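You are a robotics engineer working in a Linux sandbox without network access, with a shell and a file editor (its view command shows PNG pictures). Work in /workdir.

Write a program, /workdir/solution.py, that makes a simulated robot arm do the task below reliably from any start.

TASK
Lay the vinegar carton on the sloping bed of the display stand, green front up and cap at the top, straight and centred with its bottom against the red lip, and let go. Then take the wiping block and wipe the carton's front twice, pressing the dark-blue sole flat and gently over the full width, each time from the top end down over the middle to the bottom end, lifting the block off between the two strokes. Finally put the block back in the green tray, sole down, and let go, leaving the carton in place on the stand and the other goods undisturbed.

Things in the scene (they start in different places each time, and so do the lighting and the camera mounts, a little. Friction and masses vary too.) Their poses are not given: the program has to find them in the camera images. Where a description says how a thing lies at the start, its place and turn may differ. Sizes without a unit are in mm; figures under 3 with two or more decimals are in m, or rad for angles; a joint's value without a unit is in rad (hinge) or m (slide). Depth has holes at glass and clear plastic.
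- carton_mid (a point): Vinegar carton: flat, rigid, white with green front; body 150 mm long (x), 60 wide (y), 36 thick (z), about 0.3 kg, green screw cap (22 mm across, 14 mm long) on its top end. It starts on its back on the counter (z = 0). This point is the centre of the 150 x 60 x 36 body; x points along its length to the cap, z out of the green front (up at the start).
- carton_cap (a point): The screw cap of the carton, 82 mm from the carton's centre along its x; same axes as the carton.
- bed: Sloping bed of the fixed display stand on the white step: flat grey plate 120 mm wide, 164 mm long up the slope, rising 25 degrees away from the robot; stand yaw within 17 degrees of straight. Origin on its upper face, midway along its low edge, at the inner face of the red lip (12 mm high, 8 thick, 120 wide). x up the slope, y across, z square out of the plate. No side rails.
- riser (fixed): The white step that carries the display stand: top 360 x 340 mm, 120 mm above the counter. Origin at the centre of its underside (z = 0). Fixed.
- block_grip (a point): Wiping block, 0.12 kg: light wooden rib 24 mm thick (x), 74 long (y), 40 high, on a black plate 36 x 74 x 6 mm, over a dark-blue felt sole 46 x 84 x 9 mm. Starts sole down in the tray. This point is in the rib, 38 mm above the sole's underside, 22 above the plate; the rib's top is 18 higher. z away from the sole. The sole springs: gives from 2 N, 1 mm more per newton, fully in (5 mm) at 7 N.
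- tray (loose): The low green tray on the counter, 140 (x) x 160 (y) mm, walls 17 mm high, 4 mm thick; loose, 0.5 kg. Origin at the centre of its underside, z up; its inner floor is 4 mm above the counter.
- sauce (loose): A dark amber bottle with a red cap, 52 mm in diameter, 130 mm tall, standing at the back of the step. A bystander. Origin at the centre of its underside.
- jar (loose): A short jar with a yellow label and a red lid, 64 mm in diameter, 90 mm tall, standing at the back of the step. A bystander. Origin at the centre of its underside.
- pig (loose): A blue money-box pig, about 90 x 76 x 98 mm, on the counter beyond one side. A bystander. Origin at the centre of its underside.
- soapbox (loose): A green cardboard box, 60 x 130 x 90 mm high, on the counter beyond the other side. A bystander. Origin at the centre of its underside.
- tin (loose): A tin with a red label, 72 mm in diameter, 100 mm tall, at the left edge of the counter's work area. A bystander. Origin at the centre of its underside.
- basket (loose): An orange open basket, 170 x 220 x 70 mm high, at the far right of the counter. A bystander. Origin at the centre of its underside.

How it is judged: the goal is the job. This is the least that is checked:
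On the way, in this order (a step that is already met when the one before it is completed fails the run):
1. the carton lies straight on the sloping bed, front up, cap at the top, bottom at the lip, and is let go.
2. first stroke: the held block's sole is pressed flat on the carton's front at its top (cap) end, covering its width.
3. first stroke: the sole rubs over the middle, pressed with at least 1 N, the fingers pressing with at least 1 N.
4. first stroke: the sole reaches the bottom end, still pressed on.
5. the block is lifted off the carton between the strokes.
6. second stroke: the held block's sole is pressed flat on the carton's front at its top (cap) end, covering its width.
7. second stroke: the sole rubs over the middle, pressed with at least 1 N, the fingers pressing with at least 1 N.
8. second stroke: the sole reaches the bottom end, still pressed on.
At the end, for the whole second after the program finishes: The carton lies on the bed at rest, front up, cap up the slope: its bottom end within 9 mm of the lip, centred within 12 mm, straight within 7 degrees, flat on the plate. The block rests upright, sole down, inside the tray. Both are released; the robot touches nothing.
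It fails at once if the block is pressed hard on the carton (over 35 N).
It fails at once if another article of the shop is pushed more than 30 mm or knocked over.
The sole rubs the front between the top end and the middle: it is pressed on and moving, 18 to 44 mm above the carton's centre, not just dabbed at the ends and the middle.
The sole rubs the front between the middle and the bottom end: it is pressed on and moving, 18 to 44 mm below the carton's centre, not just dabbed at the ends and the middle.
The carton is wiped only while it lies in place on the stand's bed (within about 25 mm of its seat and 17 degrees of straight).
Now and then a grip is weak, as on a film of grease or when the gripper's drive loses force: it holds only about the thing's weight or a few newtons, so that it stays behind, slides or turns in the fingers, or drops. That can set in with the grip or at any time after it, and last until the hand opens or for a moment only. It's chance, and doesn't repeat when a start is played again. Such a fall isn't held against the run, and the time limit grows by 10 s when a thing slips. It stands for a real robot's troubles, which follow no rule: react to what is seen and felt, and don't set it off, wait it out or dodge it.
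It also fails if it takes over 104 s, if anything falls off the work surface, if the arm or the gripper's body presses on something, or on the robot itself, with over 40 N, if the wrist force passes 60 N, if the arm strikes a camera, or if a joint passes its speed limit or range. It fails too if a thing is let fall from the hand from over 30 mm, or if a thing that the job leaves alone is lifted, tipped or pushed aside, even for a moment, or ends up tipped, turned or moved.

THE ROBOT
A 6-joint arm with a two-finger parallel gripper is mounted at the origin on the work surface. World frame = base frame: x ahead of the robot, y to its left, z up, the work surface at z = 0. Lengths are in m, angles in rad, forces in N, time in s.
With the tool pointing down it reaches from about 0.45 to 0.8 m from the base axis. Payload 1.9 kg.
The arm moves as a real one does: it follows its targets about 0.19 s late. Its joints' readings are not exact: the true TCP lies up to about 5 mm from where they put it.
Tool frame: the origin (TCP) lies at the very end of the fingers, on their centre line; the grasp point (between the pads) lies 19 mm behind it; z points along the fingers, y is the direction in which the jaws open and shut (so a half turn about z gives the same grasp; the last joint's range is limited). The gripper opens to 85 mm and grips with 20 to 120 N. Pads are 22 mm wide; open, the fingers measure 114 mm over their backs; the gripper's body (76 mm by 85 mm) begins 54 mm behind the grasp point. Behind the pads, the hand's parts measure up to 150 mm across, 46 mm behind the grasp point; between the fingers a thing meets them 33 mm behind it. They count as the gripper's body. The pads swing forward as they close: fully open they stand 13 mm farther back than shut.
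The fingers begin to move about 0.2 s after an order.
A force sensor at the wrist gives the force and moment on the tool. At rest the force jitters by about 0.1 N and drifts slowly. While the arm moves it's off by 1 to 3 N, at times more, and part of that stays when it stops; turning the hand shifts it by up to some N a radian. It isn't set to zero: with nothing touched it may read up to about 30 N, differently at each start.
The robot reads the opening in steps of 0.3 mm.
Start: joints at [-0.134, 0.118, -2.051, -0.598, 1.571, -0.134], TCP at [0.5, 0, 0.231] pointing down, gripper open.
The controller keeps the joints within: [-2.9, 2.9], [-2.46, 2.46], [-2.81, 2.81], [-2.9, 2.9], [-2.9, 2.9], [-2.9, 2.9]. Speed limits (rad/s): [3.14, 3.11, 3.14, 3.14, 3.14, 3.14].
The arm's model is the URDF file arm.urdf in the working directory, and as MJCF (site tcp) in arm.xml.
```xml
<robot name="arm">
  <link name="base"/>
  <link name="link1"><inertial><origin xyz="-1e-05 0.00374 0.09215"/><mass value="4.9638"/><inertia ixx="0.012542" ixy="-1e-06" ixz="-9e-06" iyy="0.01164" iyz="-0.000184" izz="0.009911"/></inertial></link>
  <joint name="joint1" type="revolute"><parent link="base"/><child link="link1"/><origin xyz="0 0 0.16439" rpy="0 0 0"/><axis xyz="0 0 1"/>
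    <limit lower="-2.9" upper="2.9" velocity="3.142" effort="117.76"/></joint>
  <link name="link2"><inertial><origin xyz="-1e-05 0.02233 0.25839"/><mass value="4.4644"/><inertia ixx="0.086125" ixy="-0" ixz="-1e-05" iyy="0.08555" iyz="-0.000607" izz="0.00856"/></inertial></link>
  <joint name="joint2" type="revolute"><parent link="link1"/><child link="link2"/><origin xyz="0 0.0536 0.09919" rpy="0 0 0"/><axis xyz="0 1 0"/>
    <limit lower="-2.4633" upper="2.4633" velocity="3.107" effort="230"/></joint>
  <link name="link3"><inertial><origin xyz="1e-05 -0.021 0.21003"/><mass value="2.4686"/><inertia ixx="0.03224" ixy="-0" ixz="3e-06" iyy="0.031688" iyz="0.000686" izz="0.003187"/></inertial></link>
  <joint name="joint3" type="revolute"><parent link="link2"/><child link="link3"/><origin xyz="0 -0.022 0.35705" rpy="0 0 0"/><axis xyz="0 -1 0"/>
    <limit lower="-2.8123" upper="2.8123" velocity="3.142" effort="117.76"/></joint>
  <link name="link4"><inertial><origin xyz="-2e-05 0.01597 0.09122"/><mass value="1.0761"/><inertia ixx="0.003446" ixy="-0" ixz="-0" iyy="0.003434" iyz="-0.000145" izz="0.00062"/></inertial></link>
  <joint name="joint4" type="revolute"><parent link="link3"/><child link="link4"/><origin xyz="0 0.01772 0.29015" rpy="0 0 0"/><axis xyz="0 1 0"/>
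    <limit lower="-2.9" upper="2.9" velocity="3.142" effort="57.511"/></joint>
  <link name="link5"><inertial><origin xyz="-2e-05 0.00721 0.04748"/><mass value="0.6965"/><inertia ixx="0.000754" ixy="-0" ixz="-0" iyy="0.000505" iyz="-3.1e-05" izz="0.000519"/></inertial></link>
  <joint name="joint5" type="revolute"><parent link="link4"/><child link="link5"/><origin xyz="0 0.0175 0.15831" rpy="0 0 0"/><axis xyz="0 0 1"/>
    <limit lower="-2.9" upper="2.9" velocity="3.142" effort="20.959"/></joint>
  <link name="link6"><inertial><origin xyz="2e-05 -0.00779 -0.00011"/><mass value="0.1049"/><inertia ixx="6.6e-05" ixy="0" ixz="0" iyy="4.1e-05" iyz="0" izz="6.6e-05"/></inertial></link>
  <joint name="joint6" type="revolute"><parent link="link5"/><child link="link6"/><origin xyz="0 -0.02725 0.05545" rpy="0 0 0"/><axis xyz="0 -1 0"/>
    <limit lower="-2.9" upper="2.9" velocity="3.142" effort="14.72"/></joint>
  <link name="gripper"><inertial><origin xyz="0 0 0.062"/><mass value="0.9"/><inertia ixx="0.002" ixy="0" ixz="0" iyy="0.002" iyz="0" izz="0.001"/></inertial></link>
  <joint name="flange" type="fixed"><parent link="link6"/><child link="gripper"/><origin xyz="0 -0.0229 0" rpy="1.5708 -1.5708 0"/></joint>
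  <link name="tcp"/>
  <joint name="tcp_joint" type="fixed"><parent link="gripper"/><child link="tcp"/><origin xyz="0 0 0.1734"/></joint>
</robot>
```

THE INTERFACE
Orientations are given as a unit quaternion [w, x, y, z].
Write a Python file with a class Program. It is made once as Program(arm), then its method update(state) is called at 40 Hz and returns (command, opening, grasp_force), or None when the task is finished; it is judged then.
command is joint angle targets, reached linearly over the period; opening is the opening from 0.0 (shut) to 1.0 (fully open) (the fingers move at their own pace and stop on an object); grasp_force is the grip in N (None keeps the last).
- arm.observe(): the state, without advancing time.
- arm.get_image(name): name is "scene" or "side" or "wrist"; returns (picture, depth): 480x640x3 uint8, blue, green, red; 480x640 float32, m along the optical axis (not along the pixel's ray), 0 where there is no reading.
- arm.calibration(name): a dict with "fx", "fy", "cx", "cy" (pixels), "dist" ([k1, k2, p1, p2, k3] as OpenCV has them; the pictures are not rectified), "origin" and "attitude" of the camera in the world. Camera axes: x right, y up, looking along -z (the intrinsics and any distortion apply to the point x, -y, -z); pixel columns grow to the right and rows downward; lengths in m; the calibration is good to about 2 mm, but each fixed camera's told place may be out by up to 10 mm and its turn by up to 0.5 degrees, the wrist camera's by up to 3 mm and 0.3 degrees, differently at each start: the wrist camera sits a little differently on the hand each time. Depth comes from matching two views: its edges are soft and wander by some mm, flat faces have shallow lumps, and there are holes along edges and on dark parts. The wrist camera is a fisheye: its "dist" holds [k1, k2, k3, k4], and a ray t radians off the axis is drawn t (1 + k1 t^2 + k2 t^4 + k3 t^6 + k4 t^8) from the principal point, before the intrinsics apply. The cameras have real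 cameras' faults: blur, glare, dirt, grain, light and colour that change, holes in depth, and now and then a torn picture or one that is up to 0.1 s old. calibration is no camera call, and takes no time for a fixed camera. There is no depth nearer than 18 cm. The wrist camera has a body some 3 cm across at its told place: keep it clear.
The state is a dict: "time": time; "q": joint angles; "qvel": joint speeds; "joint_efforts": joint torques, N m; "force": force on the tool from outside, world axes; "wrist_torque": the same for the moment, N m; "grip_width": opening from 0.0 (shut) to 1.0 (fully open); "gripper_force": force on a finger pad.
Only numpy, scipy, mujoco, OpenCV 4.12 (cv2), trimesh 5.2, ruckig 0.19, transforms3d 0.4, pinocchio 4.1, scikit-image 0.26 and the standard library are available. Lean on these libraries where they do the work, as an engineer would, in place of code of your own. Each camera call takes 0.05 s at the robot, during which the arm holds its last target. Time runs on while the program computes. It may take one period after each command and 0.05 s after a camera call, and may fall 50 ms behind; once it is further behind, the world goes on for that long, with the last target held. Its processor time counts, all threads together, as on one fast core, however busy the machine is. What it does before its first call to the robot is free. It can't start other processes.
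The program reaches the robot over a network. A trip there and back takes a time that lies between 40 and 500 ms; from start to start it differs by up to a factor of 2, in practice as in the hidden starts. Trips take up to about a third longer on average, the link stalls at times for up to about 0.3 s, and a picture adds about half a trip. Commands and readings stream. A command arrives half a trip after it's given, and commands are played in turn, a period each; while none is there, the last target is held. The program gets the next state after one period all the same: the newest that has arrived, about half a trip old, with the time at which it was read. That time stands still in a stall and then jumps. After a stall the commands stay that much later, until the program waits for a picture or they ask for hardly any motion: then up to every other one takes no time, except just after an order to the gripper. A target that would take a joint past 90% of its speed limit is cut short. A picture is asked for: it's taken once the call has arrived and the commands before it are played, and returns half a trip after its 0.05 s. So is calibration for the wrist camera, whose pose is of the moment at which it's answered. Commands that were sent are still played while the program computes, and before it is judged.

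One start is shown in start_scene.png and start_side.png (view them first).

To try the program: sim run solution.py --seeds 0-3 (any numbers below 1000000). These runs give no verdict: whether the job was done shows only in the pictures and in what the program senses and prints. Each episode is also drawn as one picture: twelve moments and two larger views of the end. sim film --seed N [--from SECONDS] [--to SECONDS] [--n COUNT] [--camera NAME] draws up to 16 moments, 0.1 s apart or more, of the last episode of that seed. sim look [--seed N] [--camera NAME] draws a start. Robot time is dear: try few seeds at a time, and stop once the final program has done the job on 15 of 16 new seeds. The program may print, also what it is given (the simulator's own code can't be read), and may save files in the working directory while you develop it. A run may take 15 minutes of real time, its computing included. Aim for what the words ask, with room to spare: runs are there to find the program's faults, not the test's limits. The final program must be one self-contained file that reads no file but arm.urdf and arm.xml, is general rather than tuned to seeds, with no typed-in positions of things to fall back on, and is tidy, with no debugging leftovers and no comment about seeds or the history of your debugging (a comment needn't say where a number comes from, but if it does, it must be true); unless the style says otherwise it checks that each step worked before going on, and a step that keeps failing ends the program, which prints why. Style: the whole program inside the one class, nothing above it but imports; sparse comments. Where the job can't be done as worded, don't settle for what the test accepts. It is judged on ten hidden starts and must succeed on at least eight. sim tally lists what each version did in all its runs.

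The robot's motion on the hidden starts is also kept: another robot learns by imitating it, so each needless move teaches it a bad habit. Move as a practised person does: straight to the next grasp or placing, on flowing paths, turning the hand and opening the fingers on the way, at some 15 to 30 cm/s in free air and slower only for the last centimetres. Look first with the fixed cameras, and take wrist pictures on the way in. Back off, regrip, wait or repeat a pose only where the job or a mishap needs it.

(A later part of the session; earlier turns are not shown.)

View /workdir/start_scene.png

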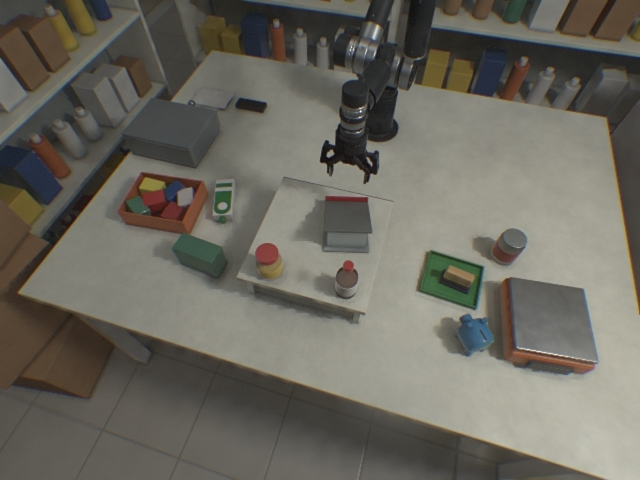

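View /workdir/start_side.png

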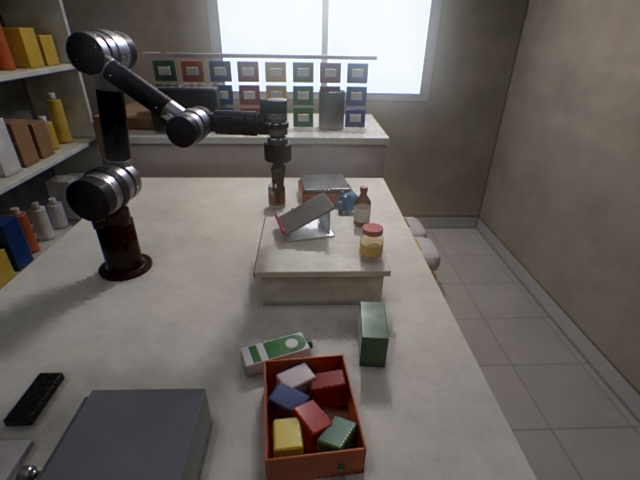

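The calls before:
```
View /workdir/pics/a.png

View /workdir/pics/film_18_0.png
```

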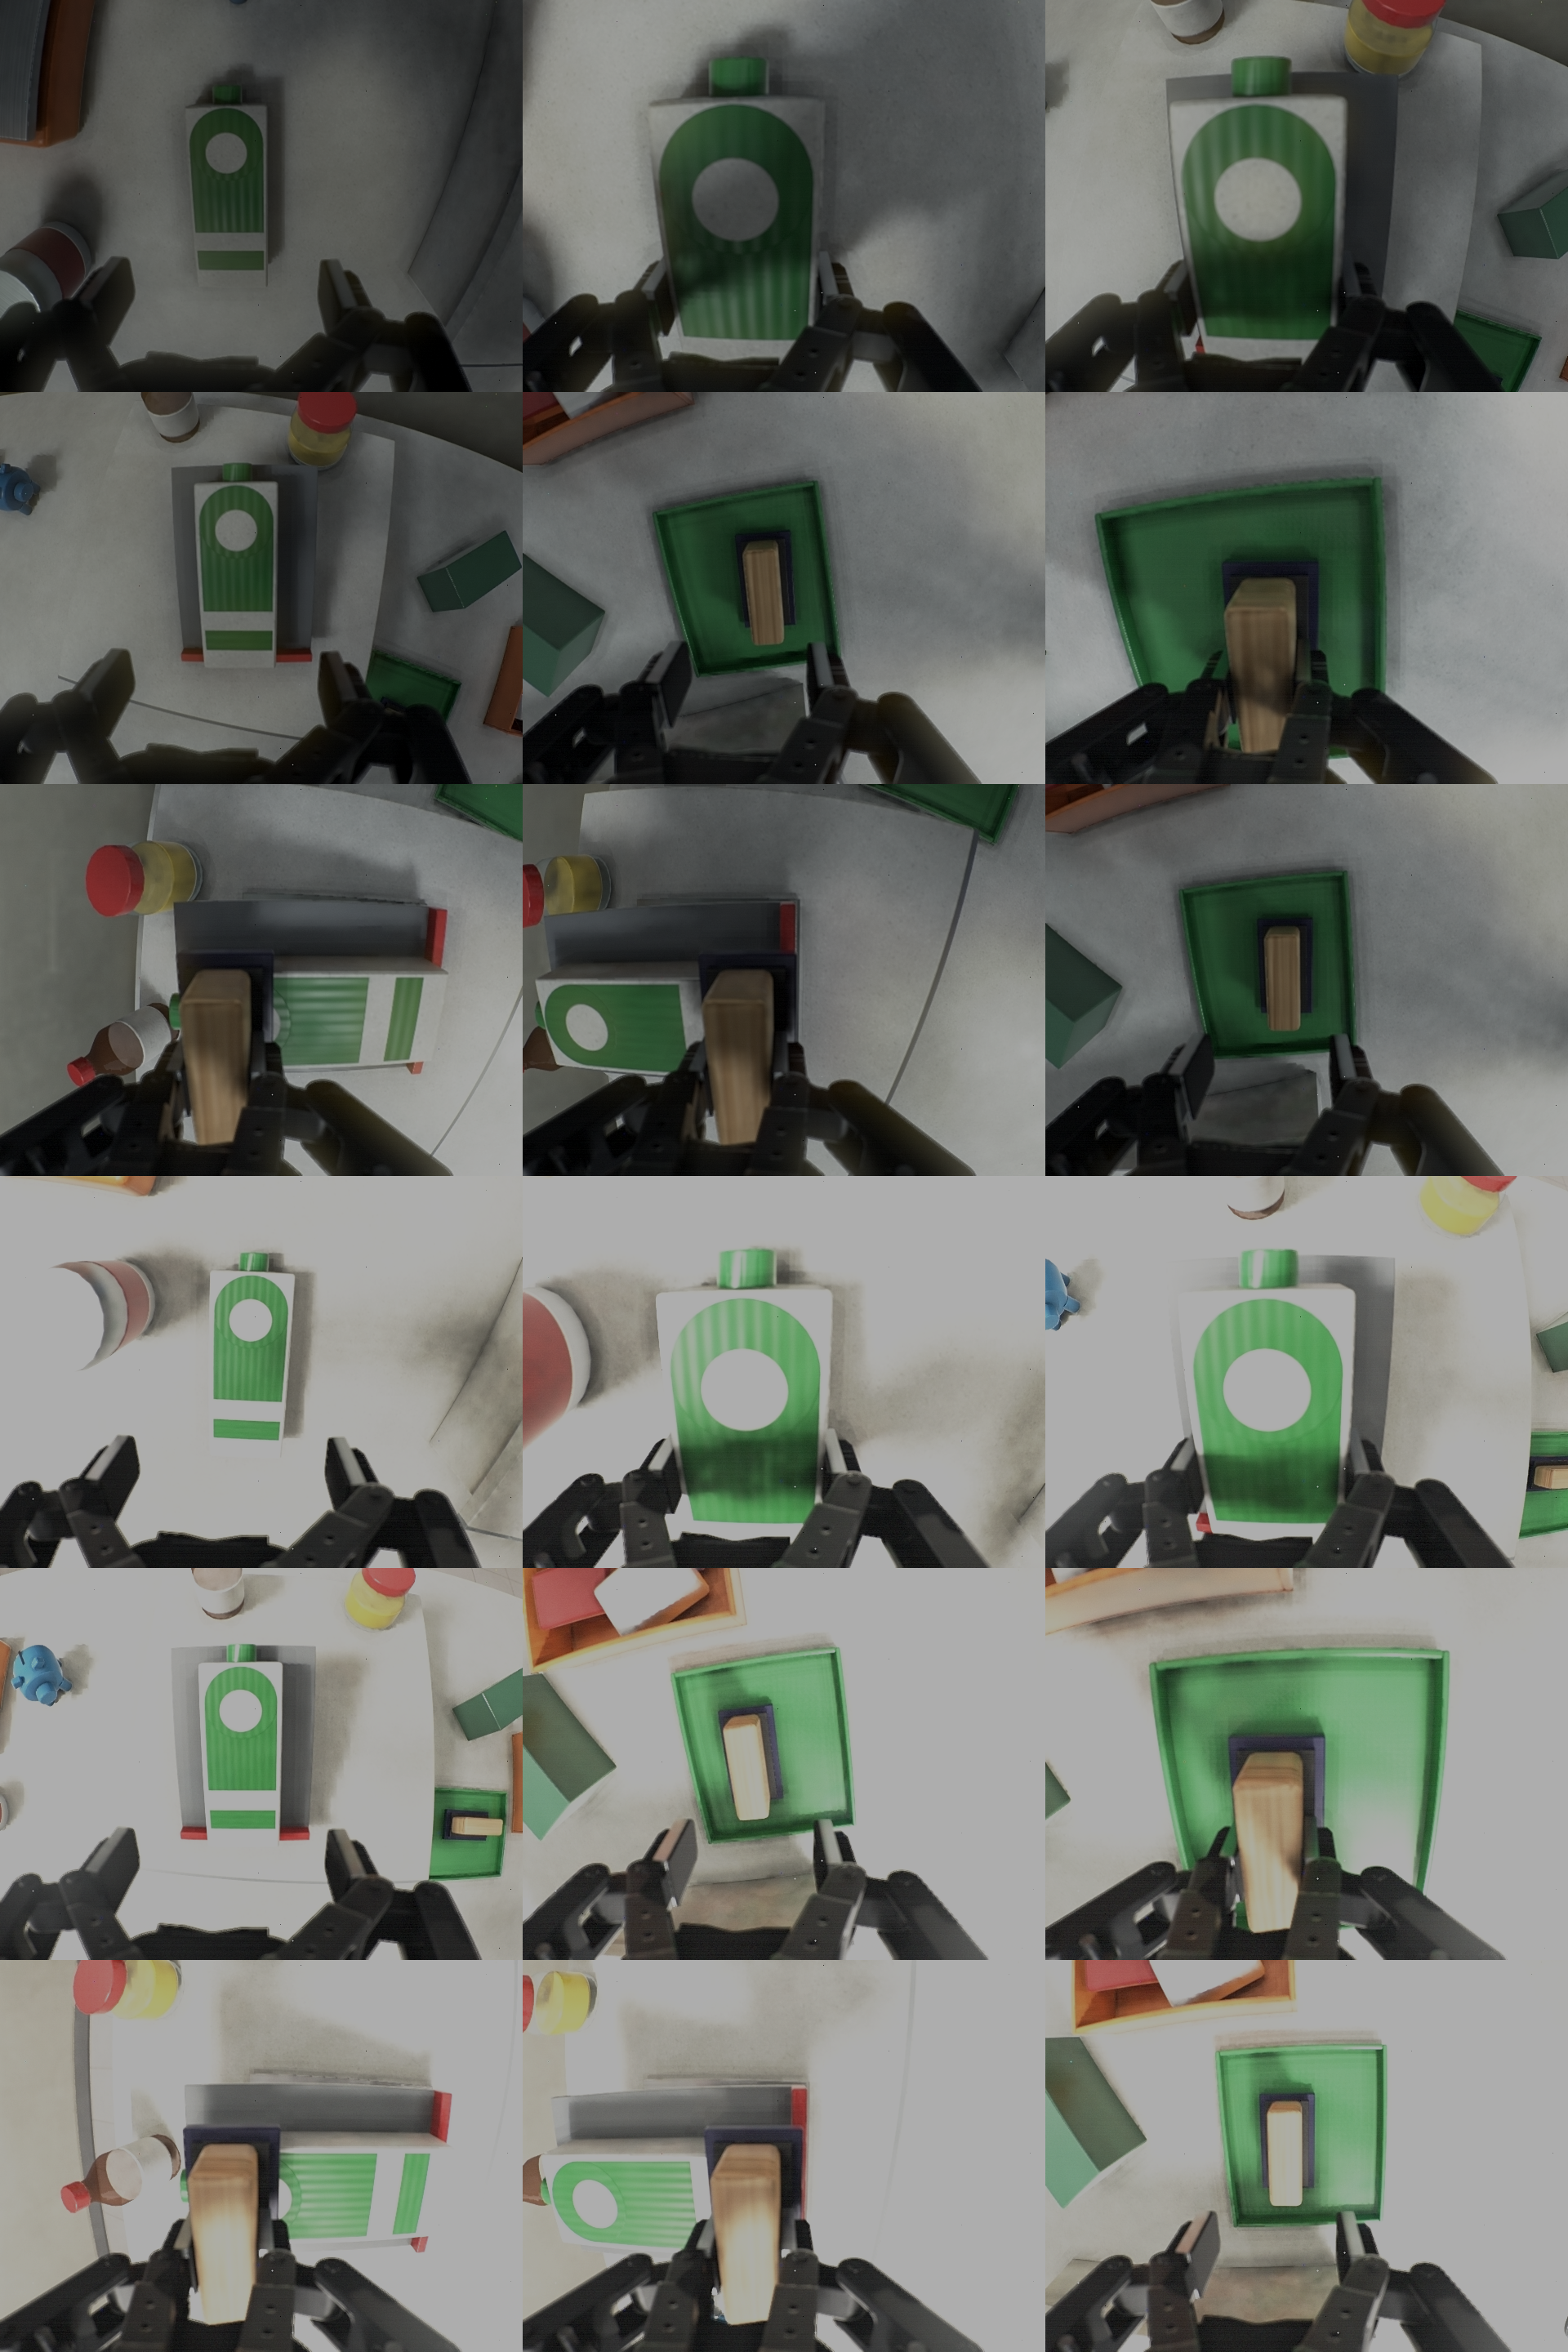

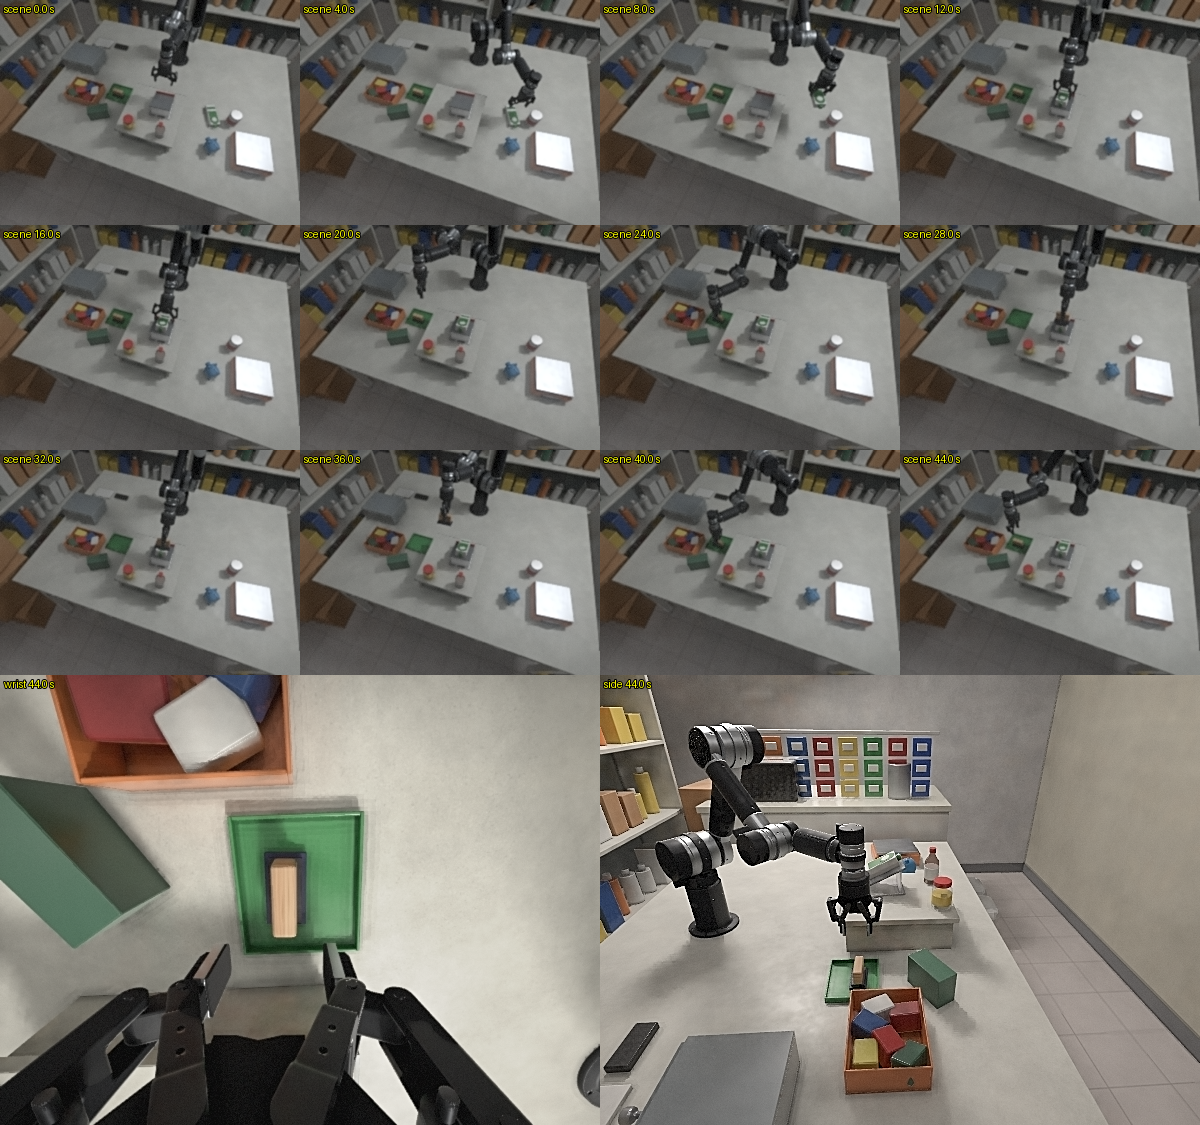

